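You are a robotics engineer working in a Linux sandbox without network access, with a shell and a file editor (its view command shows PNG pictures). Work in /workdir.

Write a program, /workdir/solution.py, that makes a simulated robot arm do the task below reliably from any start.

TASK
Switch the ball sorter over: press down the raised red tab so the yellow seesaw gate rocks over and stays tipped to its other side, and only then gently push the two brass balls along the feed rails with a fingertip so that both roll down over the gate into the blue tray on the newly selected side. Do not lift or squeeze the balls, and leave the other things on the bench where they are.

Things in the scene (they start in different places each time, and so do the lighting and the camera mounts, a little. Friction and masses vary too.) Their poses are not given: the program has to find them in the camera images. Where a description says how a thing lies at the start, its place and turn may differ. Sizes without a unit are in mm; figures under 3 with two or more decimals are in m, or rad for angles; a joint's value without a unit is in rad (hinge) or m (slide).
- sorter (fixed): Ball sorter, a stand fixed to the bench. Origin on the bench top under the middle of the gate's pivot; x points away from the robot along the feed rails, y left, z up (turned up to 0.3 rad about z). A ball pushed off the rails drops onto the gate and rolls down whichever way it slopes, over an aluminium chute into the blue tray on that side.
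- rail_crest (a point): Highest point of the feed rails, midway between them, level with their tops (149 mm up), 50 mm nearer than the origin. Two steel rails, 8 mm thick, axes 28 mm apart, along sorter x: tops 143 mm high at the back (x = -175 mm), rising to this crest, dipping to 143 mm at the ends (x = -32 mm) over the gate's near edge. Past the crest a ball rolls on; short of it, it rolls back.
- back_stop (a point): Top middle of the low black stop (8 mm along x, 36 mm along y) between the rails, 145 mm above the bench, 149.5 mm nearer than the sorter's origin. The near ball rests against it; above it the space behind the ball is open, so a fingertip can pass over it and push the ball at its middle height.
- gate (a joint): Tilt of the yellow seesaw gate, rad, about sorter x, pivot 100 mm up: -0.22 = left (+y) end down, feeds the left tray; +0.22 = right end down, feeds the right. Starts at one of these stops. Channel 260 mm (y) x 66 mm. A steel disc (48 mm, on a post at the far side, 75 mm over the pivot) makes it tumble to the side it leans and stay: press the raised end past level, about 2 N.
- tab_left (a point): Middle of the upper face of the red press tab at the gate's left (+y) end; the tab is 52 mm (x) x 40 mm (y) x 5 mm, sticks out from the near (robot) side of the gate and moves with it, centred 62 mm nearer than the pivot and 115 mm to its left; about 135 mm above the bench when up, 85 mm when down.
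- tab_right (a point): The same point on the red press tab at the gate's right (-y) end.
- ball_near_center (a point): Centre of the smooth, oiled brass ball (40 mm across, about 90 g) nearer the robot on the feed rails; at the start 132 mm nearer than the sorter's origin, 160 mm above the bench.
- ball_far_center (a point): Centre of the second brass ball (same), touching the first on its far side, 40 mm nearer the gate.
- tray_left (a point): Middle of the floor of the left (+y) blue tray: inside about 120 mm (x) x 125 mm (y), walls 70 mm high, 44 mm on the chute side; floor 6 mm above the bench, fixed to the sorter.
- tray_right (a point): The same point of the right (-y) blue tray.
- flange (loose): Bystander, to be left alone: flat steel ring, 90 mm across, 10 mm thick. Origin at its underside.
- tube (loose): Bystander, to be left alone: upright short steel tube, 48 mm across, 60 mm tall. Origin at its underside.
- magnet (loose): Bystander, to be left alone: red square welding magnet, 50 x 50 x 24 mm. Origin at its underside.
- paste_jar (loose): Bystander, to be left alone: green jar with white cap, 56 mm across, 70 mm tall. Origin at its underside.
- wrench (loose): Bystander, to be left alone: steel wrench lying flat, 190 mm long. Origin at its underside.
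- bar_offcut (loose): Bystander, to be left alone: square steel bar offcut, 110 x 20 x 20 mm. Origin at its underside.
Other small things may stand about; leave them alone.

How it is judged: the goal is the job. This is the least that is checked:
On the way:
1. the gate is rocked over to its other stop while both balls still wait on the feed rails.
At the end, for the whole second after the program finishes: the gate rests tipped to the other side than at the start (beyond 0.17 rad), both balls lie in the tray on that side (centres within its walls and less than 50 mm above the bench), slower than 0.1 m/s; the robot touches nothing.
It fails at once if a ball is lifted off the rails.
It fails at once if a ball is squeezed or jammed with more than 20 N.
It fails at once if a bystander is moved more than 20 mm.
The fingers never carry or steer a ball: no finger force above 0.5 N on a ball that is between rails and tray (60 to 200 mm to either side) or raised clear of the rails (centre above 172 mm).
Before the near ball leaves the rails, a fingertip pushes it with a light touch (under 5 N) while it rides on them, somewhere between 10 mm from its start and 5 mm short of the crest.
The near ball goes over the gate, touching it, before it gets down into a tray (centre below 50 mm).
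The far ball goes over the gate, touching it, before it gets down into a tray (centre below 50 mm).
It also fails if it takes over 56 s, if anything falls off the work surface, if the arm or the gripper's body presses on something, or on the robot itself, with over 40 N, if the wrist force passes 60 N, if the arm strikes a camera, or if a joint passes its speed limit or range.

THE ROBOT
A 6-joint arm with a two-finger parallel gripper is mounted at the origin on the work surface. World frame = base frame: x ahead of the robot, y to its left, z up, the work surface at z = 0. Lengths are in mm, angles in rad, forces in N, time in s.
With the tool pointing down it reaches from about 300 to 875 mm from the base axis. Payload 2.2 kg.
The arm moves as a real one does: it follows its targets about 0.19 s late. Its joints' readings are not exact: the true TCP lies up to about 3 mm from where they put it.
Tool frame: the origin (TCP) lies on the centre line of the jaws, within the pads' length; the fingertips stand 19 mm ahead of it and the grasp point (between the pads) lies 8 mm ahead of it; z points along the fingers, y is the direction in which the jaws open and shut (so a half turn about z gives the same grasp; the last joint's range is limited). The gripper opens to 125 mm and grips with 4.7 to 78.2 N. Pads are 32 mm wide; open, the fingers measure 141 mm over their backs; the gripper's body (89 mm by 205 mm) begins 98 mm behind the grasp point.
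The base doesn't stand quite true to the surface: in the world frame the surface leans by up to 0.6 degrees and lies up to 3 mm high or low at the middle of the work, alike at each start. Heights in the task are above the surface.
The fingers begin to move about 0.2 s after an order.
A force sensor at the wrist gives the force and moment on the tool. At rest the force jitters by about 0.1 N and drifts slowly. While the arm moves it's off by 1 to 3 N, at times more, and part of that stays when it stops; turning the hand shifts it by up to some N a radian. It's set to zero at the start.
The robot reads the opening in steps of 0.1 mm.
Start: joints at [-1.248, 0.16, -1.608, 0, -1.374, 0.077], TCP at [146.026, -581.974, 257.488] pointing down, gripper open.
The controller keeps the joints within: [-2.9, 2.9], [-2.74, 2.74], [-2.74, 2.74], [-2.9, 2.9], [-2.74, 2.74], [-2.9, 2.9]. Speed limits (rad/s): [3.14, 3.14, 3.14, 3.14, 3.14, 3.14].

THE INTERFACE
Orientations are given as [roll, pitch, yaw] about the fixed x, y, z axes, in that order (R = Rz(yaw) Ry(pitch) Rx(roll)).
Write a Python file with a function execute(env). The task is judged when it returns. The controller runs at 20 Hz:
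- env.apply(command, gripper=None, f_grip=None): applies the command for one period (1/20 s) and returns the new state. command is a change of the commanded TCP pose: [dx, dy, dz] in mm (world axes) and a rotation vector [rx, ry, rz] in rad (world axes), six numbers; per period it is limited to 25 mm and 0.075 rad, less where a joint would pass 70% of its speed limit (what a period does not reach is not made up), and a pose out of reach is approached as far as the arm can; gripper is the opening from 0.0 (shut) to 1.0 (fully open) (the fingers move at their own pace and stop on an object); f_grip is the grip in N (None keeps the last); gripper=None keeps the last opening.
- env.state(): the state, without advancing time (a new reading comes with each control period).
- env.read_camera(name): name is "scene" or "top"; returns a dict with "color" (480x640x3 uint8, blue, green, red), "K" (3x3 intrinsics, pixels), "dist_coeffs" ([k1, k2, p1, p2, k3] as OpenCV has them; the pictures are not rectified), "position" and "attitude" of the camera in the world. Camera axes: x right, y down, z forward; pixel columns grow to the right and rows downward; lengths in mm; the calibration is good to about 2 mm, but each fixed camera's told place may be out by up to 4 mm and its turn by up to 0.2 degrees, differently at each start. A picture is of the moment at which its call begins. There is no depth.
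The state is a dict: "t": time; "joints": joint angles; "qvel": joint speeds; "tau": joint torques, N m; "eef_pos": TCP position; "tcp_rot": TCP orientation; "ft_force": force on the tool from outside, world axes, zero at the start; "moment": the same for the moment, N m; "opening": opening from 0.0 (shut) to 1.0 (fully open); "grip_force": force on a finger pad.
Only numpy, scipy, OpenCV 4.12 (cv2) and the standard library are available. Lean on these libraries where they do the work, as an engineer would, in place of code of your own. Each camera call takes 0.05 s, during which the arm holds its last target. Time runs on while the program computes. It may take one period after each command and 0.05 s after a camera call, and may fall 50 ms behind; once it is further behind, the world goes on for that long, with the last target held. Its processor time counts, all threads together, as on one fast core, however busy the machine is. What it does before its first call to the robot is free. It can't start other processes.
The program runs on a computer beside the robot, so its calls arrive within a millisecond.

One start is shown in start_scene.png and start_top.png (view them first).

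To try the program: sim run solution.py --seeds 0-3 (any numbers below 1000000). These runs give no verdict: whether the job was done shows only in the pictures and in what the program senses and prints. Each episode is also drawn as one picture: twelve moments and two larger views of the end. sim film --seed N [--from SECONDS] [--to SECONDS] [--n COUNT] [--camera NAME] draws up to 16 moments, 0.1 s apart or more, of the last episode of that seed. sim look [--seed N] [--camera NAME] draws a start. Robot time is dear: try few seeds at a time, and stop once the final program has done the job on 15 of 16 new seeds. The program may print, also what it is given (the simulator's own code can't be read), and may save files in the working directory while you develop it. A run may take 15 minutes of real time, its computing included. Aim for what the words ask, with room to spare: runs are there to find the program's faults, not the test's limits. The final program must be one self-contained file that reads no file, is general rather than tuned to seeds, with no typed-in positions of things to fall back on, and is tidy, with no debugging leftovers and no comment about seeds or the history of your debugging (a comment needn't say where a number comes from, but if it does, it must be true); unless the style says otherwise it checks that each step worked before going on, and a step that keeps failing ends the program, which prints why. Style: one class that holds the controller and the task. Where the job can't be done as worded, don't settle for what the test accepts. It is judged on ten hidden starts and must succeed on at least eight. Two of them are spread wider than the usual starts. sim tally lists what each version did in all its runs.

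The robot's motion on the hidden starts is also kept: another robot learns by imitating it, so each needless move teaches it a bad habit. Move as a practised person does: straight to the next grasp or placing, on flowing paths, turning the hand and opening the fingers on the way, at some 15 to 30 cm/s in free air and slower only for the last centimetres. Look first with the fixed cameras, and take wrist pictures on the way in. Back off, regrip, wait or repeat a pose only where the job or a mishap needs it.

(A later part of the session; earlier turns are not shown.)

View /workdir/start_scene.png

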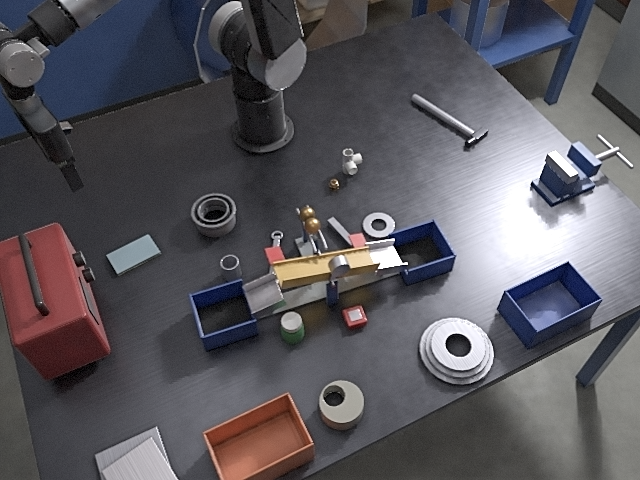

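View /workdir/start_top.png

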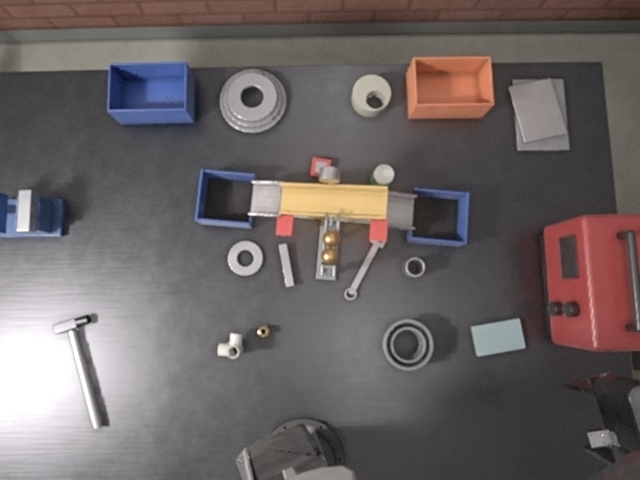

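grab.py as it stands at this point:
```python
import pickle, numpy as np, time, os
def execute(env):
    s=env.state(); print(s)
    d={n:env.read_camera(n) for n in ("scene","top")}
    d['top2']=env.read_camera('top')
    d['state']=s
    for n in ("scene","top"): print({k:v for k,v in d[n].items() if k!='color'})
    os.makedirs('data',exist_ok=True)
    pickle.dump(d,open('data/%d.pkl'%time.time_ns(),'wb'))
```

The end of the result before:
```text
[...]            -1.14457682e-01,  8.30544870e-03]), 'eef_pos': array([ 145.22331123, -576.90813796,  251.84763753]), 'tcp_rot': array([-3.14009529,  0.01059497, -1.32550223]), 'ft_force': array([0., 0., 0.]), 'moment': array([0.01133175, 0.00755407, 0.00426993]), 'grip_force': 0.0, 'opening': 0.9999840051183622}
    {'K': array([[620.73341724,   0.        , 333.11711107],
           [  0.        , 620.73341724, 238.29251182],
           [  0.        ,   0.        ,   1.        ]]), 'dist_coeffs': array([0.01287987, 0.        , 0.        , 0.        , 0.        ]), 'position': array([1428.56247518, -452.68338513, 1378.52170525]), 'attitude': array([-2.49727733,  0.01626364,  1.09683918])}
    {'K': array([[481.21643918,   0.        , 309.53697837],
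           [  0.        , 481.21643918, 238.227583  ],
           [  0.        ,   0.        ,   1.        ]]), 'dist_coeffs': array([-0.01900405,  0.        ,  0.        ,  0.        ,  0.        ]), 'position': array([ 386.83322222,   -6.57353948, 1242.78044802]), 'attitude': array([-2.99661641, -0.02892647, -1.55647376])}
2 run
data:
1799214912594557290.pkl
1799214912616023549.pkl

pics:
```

```bash
cd /workdir; sed -i '/print(s)/s/; print(s)//; /print({/d' grab.py; sim run grab.py --seeds 2-11 | grep -v peaks; ls data pics; sim look --seed 3; ls pics
cat > mont.py <<'E'
import pickle,glob,cv2,numpy as np
D=[pickle.load(open(f,'rb')) for f in sorted(glob.glob('data/*.pkl'))]
for n in('top','scene'):
    ims=[d[n]['color'] for d in D]
    cv2.imwrite(f'm_{n}.png',np.vstack([np.hstack(ims[i:i+3]) for i in range(0,12,3)]))
E
python3 mont.py
```

View /workdir/m_top.png

View /workdir/m_scene.png

```text
seed 2: ran (1.45 s)
seed 3: ran (1.45 s)
seed 4: ran (1.45 s)
seed 5: ran (1.45 s)
seed 6: ran (1.45 s)
seed 7: ran (1.45 s)
seed 8: ran (1.45 s)
seed 9: ran (1.45 s)
seed 10: ran (1.45 s)
seed 11: ran (1.45 s)
10 run
data:
1799214912594557290.pkl
1799214912616023549.pkl
1799214936934750847.pkl
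1799214937008845588.pkl
1799214937031584523.pkl
1799214937075048218.pkl
1799214945004535697.pkl
1799214945391095840.pkl
1799214945691978431.pkl
1799214946888567080.pkl
1799214951394557902.pkl
1799214952484715052.pkl

pics:
picture: /workdir/pics/look_1.png
look_1.png
```

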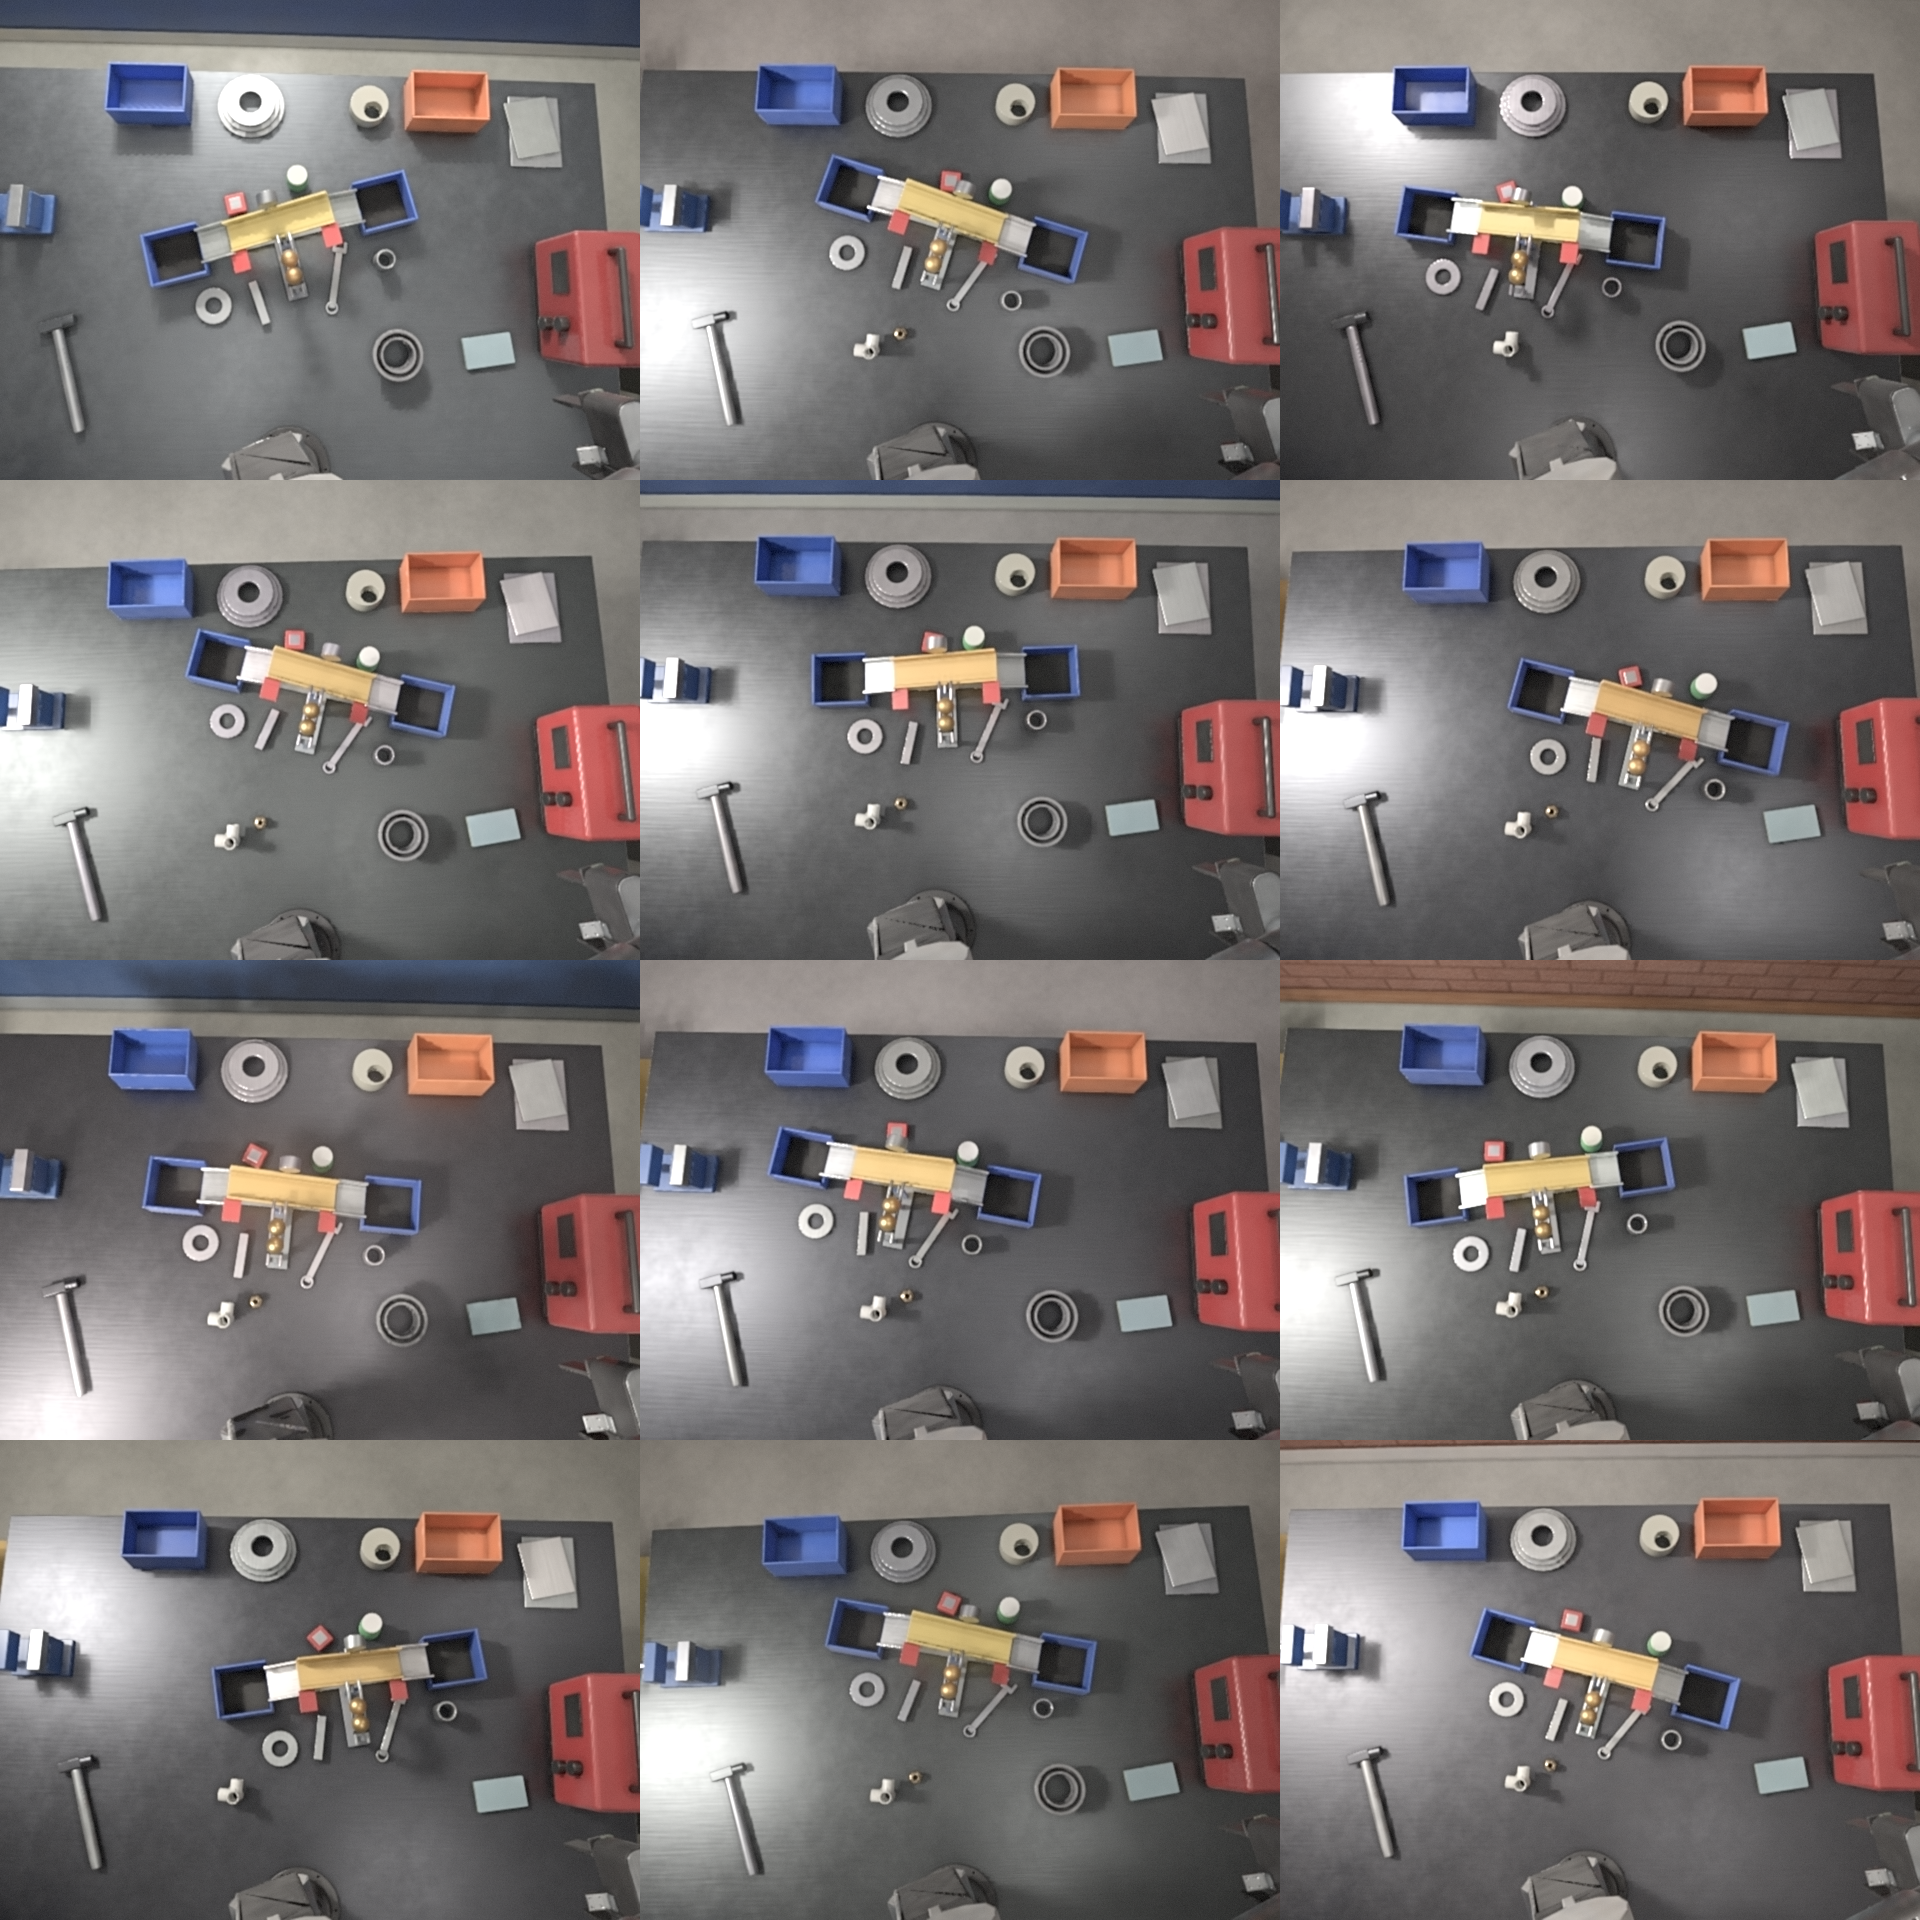

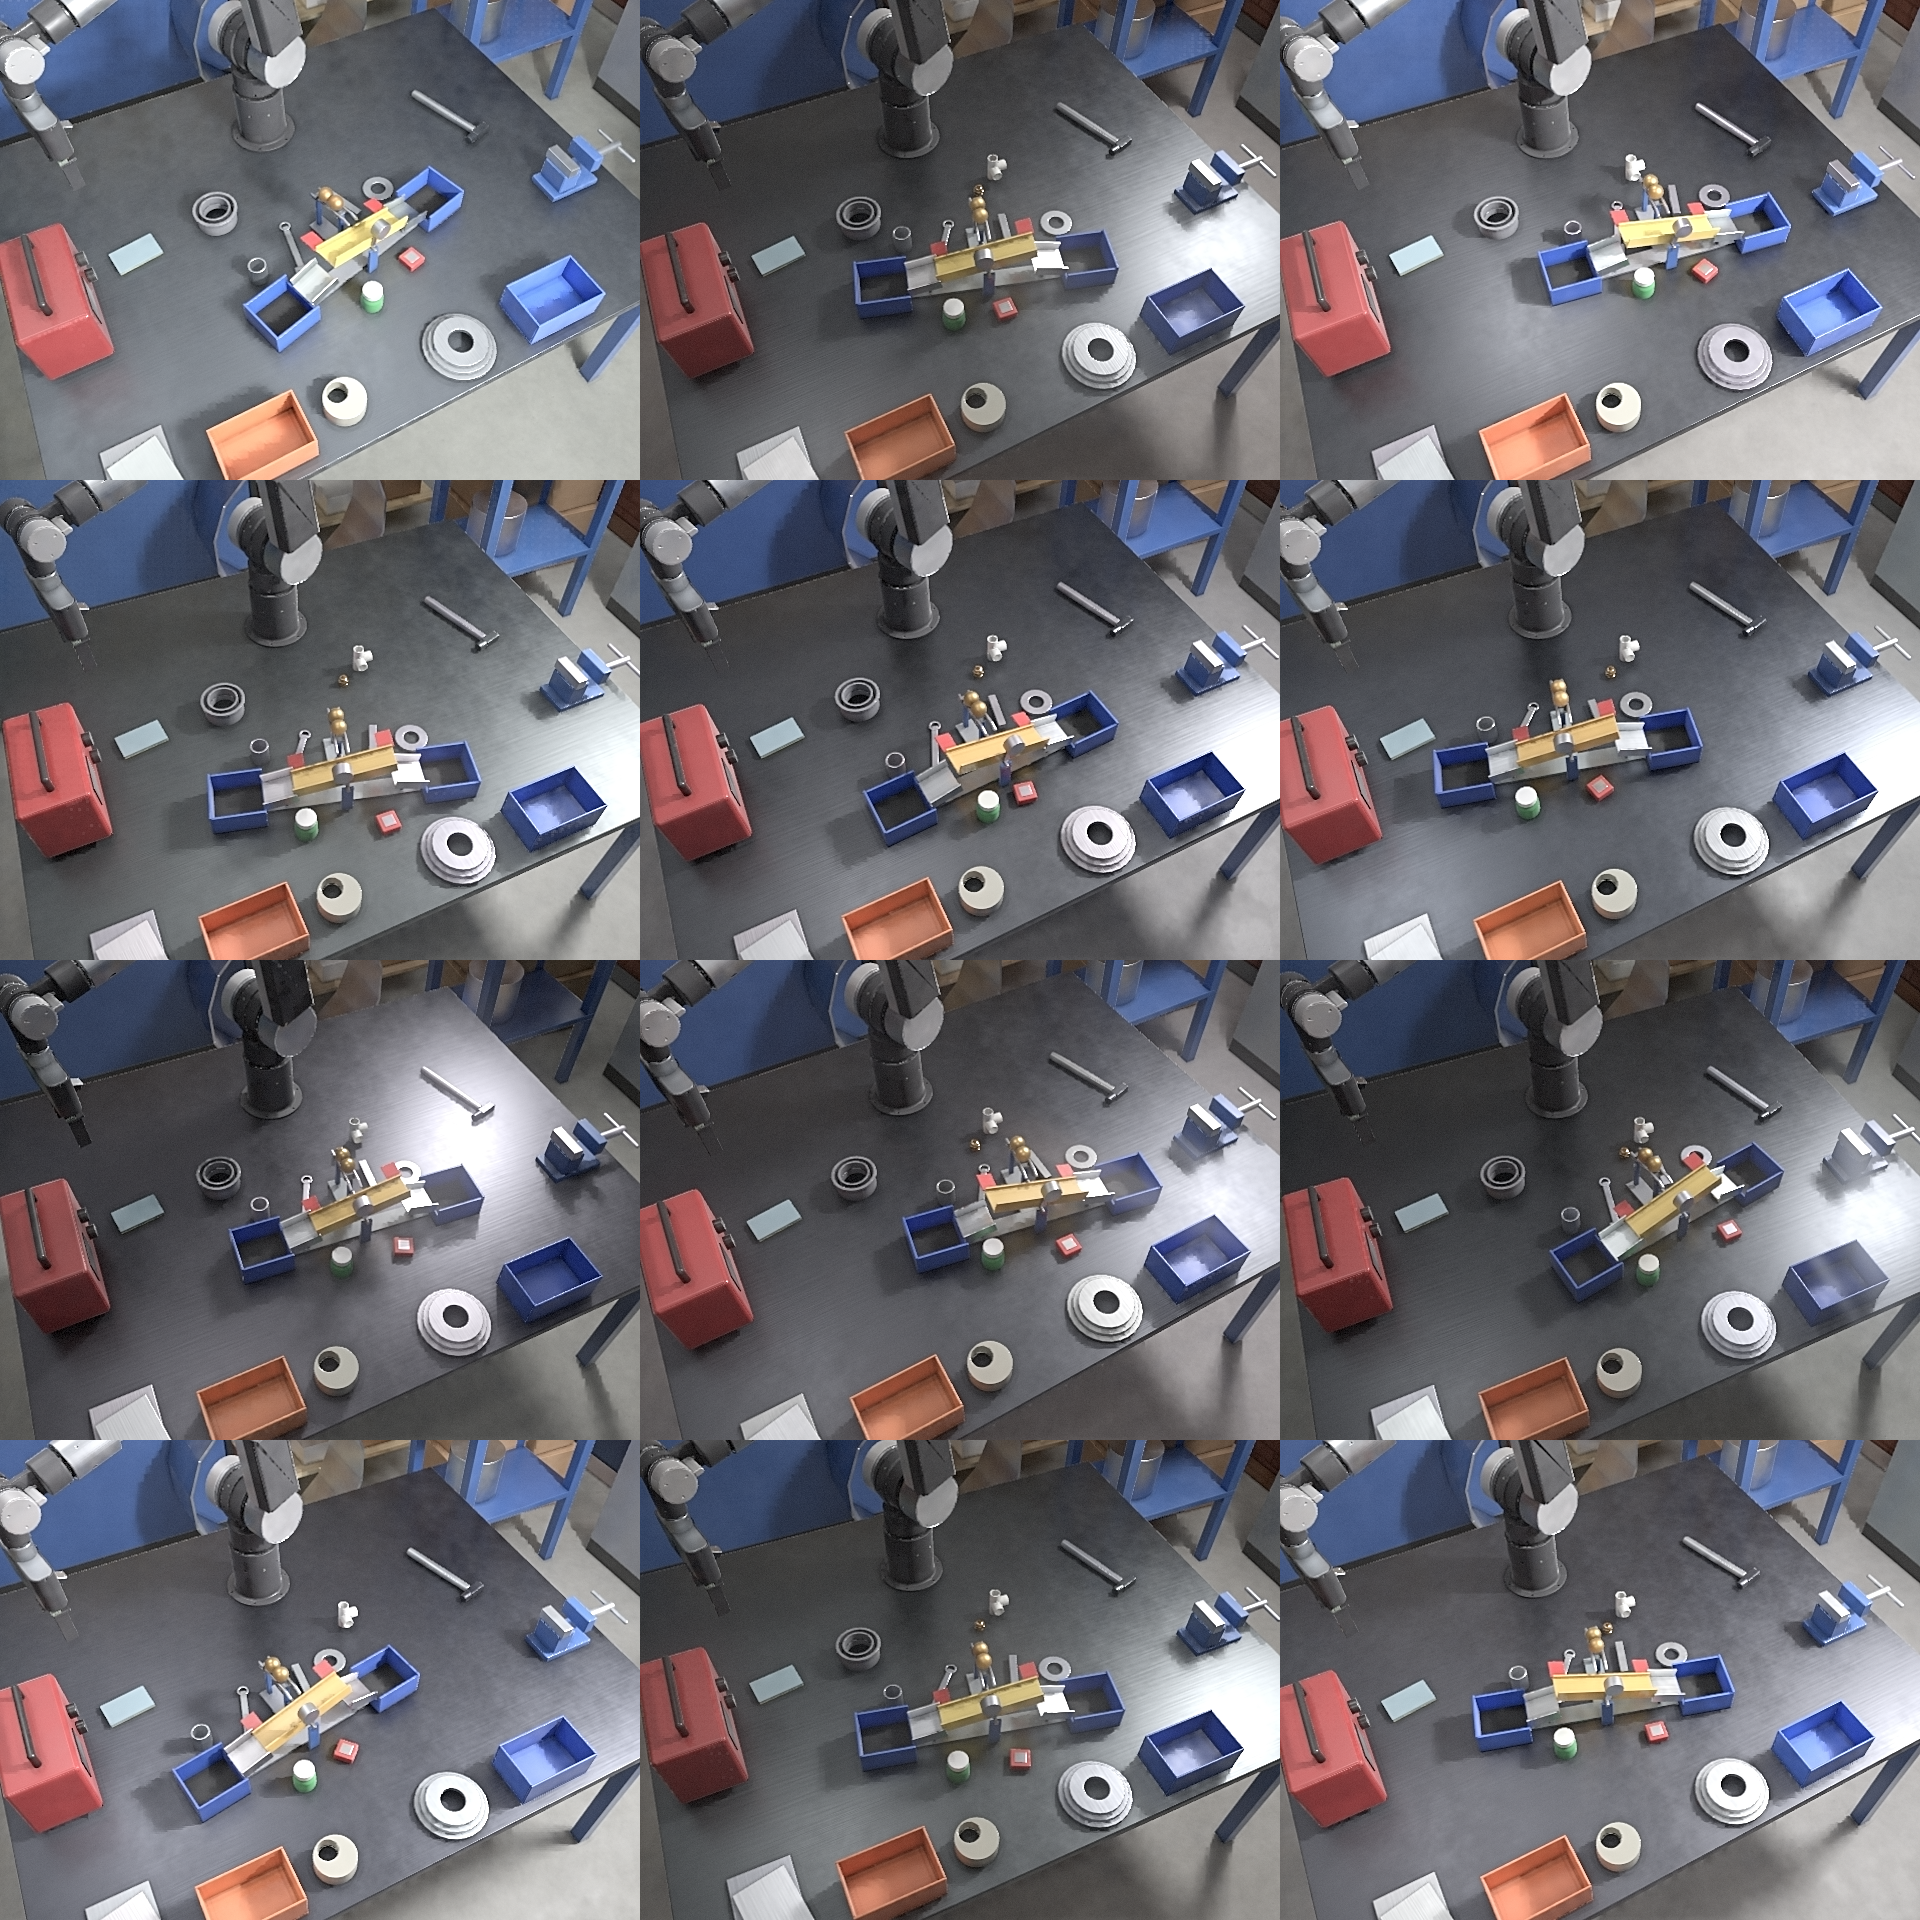

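```bash
cd /workdir; cat > zoom.py <<'E'
import pickle,glob,cv2,numpy as np
D=[pickle.load(open(f,'rb')) for f in sorted(glob.glob('data/*.pkl'))]
ims=[]
for i in (4,6,0):
    a=cv2.resize(D[i]['top']['color'][140:320,160:450],None,fx=3.4,fy=3.4,interpolation=cv2.INTER_CUBIC)
    b=cv2.resize(D[i]['scene']['color'][165:345,200:490],None,fx=3.4,fy=3.4,interpolation=cv2.INTER_CUBIC)
    ims.append(np.hstack([a,b]))
cv2.imwrite('z.png',np.vstack(ims))
E
python3 zoom.py
```

View /workdir/z.png

View /workdir/pics/look_1.png

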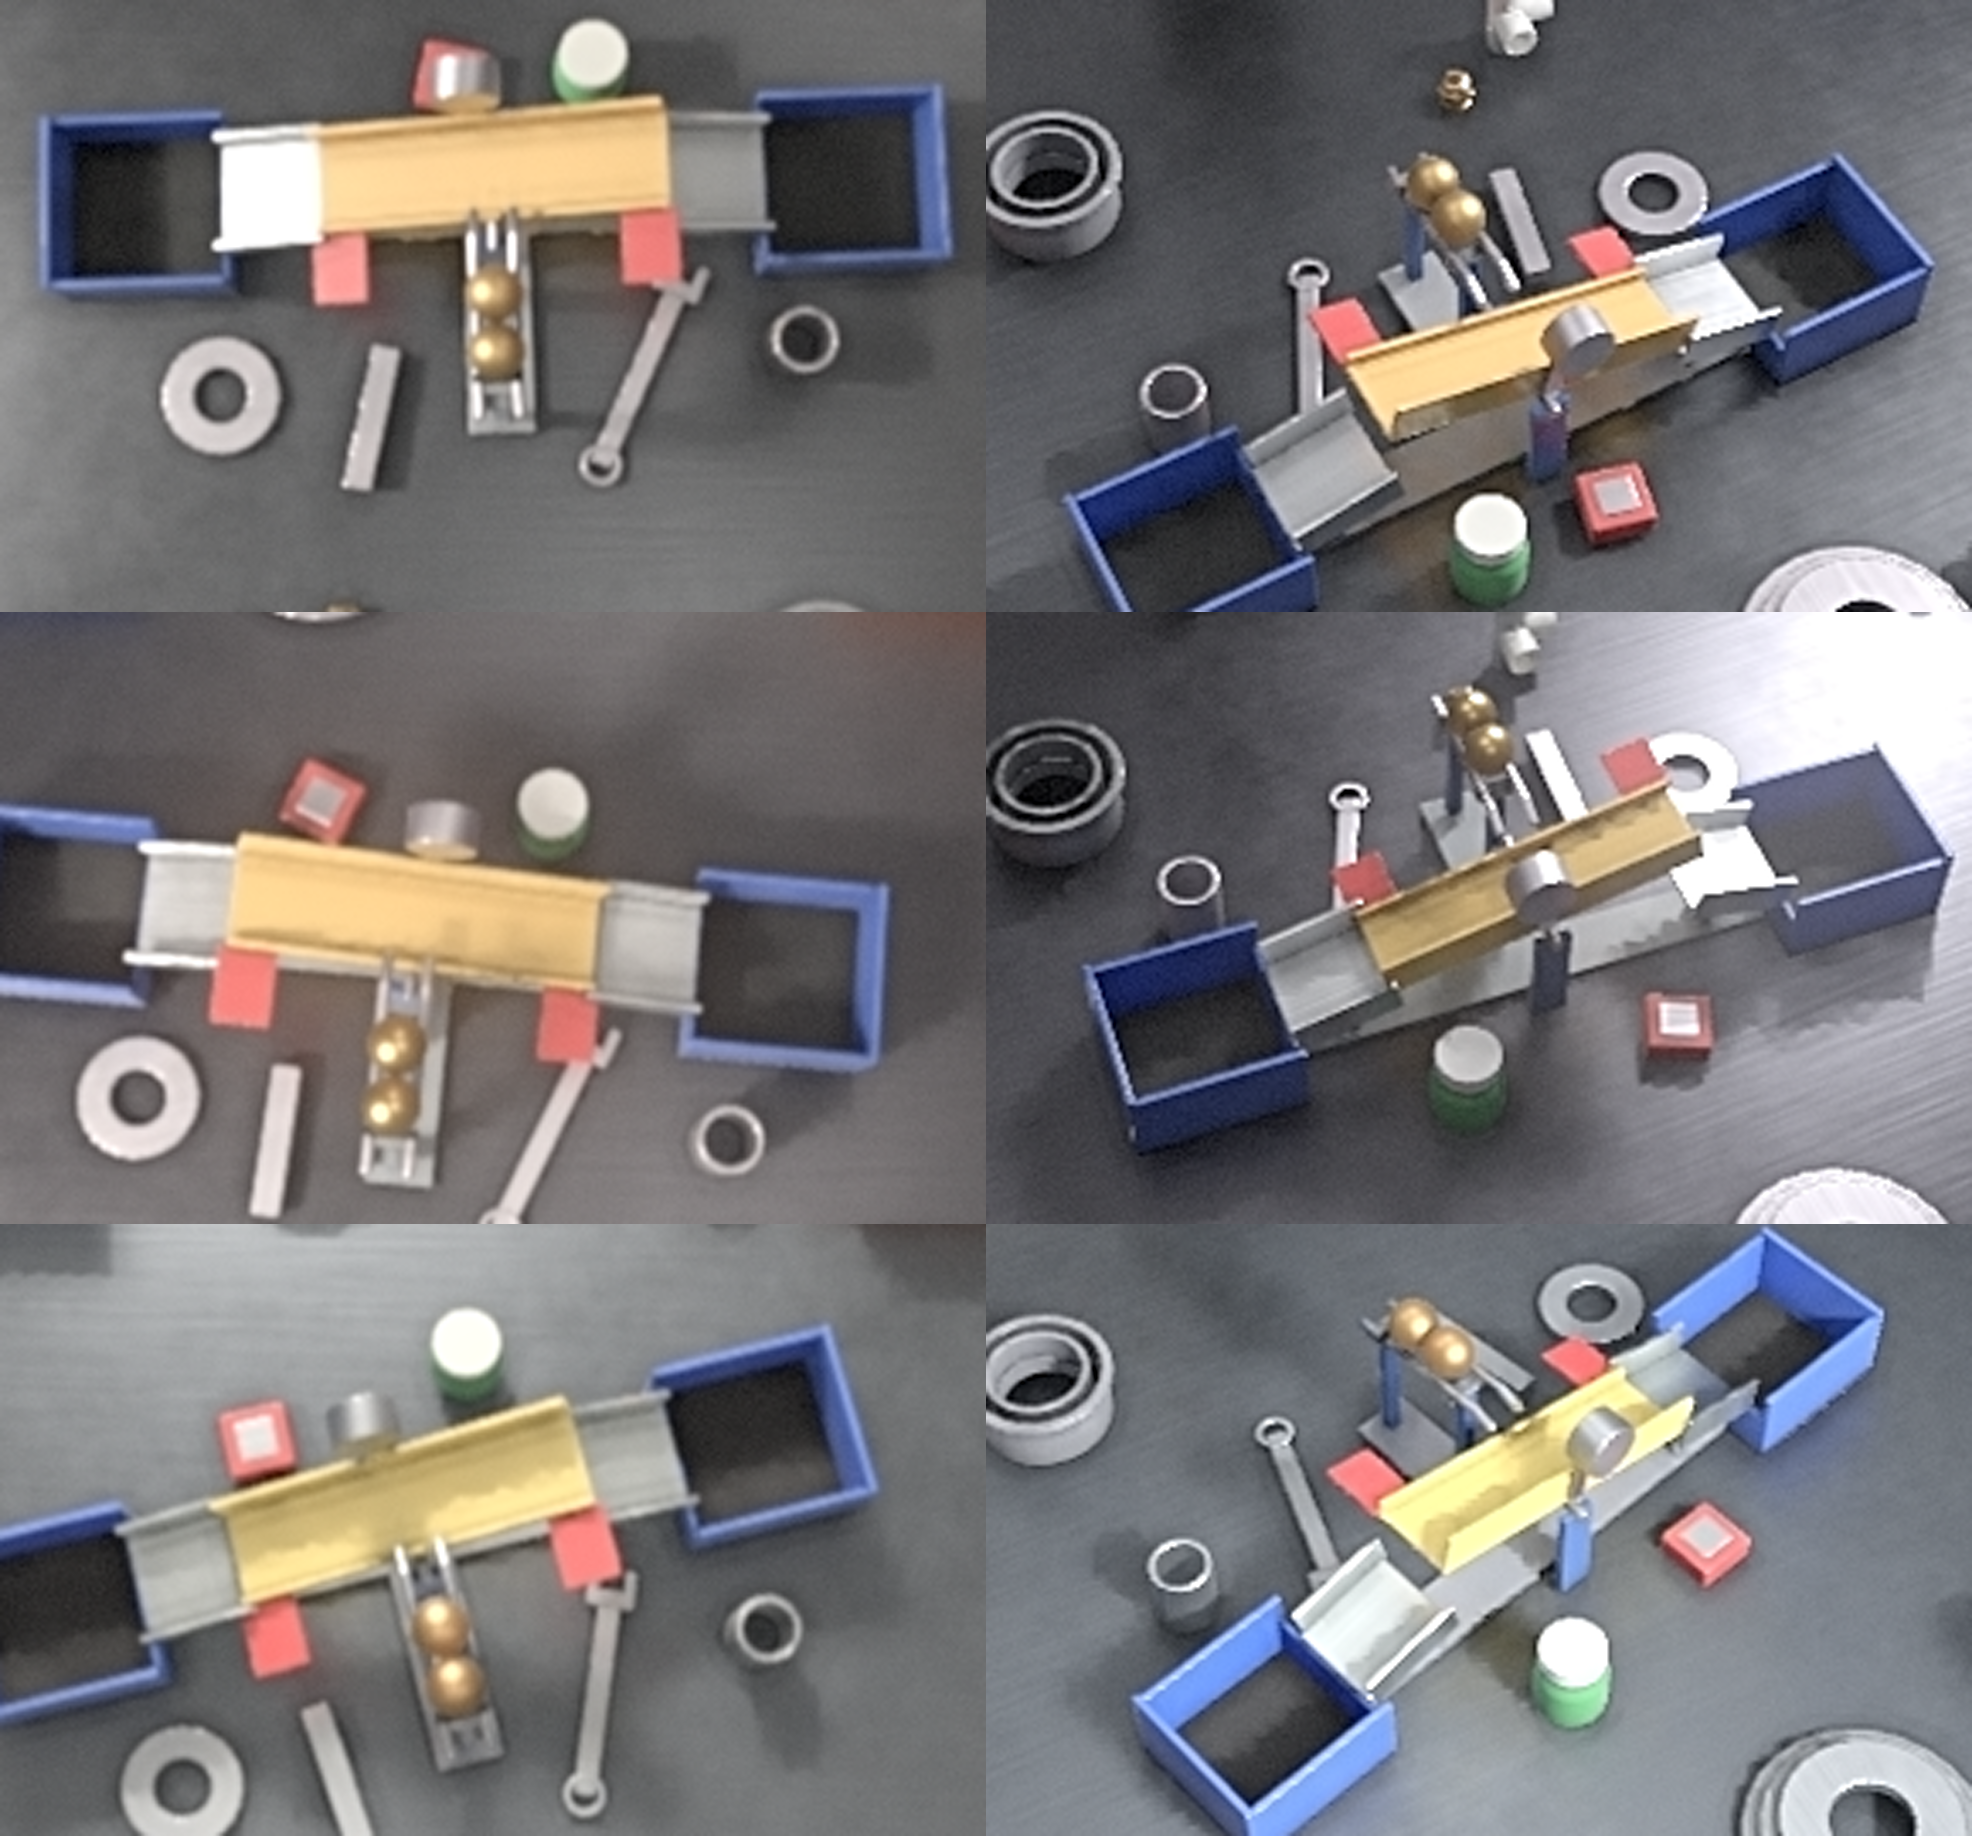

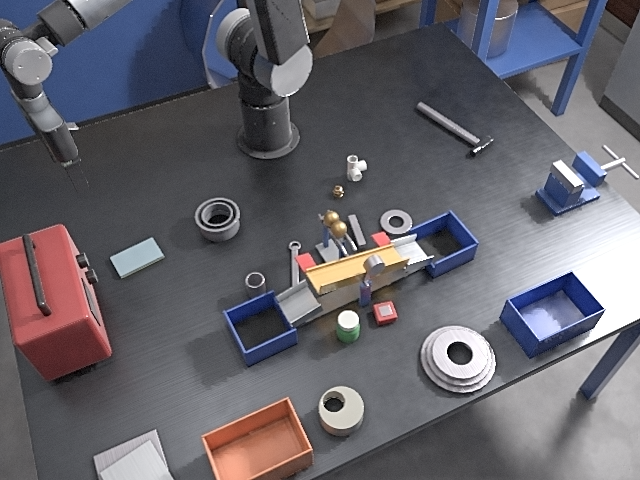

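```bash
cd /workdir; cat > col.py <<'E'
import pickle,glob,cv2,numpy as np
D=[pickle.load(open(f,'rb')) for f in sorted(glob.glob('data/*.pkl'))]
for n,sl in(('top',np.s_[130:330,140:490]),('scene',np.s_[150:350,170:520])):
    ims=[]
    for d in D:
        im=d[n]['color']; hsv=cv2.cvtColor(cv2.GaussianBlur(im,(0,0),0.7),cv2.COLOR_BGR2HSV)
        h,s,v=cv2.split(hsv)
        gold=(h>=12)&(h<=35)&(s>70)&(v>50)
        red=((h<=8)|(h>=170))&(s>90)&(v>70)
        o=im//3; o[gold]=(0,255,255); o[red]=(0,0,255)
        ims.append(cv2.resize(o[sl],None,fx=1.8,fy=1.8,interpolation=cv2.INTER_NEAREST))
        k,l,st,c=cv2.connectedComponentsWithStats(gold.astype('u1'))
        j=1+np.argmax([st[i,4] if 150<c[i,1]<320 and 200<c[i,0]<450 else 0 for i in range(1,k)])
        print(n,np.percentile(hsv[l==j],[5,50,95],axis=0).T.tolist())
    cv2.imwrite(f'm_{n}.png',np.vstack([np.hstack(ims[i:i+3]) for i in range(0,12,3)]))
E
python3 col.py
```

View /workdir/m_top.png

View /workdir/m_scene.png

```text
top [[21.0, 22.0, 23.0], [76.0, 104.0, 123.0], [162.0, 208.0, 255.0]]
top [[20.0, 21.0, 22.0], [80.0, 104.0, 113.0], [138.0, 218.0, 236.0]]
top [[18.0, 21.0, 24.0], [74.0, 87.0, 119.0], [74.0, 231.0, 255.0]]
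top [[17.0, 19.0, 19.0], [81.0, 104.0, 114.0], [168.5, 226.0, 244.0]]
top [[16.0, 18.0, 19.0], [77.0, 101.0, 120.0], [79.0, 236.0, 255.0]]
top [[16.0, 17.0, 18.0], [83.0, 113.0, 123.0], [124.70000000000002, 209.0, 226.0]]
top [[16.0, 18.0, 19.0], [78.65, 107.0, 115.0], [126.0, 236.0, 255.0]]
top [[18.0, 19.0, 20.0], [79.0, 102.0, 113.0], [145.9, 243.0, 255.0]]
top [[19.0, 20.0, 21.0], [78.0, 107.0, 118.0], [94.25, 228.0, 246.0]]
top [[17.0, 18.0, 19.0], [79.0, 107.0, 127.0], [124.05000000000001, 184.0, 226.0]]
top [[20.0, 22.0, 22.0], [80.0, 107.0, 117.0], [119.0, 195.0, 213.0]]
top [[17.0, 19.0, 21.0], [79.0, 102.0, 116.0], [127.0, 247.0, 255.0]]
scene [[23.0, 26.0, 30.0], [73.0, 90.0, 110.0], [181.9, 249.0, 255.0]]
scene [[17.0, 22.0, 22.0], [76.0, 100.0, 127.0], [106.0, 168.0, 209.0]]
scene [[21.0, 26.0, 30.0], [73.0, 84.0, 105.0], [142.0, 251.0, 255.0]]
scene [[16.0, 19.0, 20.0], [77.0, 98.0, 126.0], [117.0, 210.0, 237.0]]
scene [[16.0, 19.0, 20.0], [75.0, 97.0, 131.0], [105.0, 244.0, 255.0]]
scene [[16.0, 18.0, 19.0], [76.0, 104.0, 138.0], [120.0, 202.0, 232.0]]
scene [[16.0, 19.0, 20.0], [75.0, 94.0, 118.44999999999982], [105.0, 175.0, 224.0]]
scene [[16.0, 19.0, 19.0], [75.0, 90.0, 131.0], [103.0, 213.0, 248.0]]
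scene [[18.0, 21.0, 22.0], [76.0, 101.0, 122.0], [101.0, 198.0, 213.0]]
scene [[18.0, 20.0, 25.0], [72.95, 86.0, 106.0], [201.0, 245.0, 255.0]]
scene [[19.0, 22.0, 23.0], [75.0, 97.0, 125.0], [108.0, 186.0, 214.0]]
scene [[17.0, 22.0, 24.0], [78.0, 97.0, 133.0], [139.0, 243.0, 255.0]]
```

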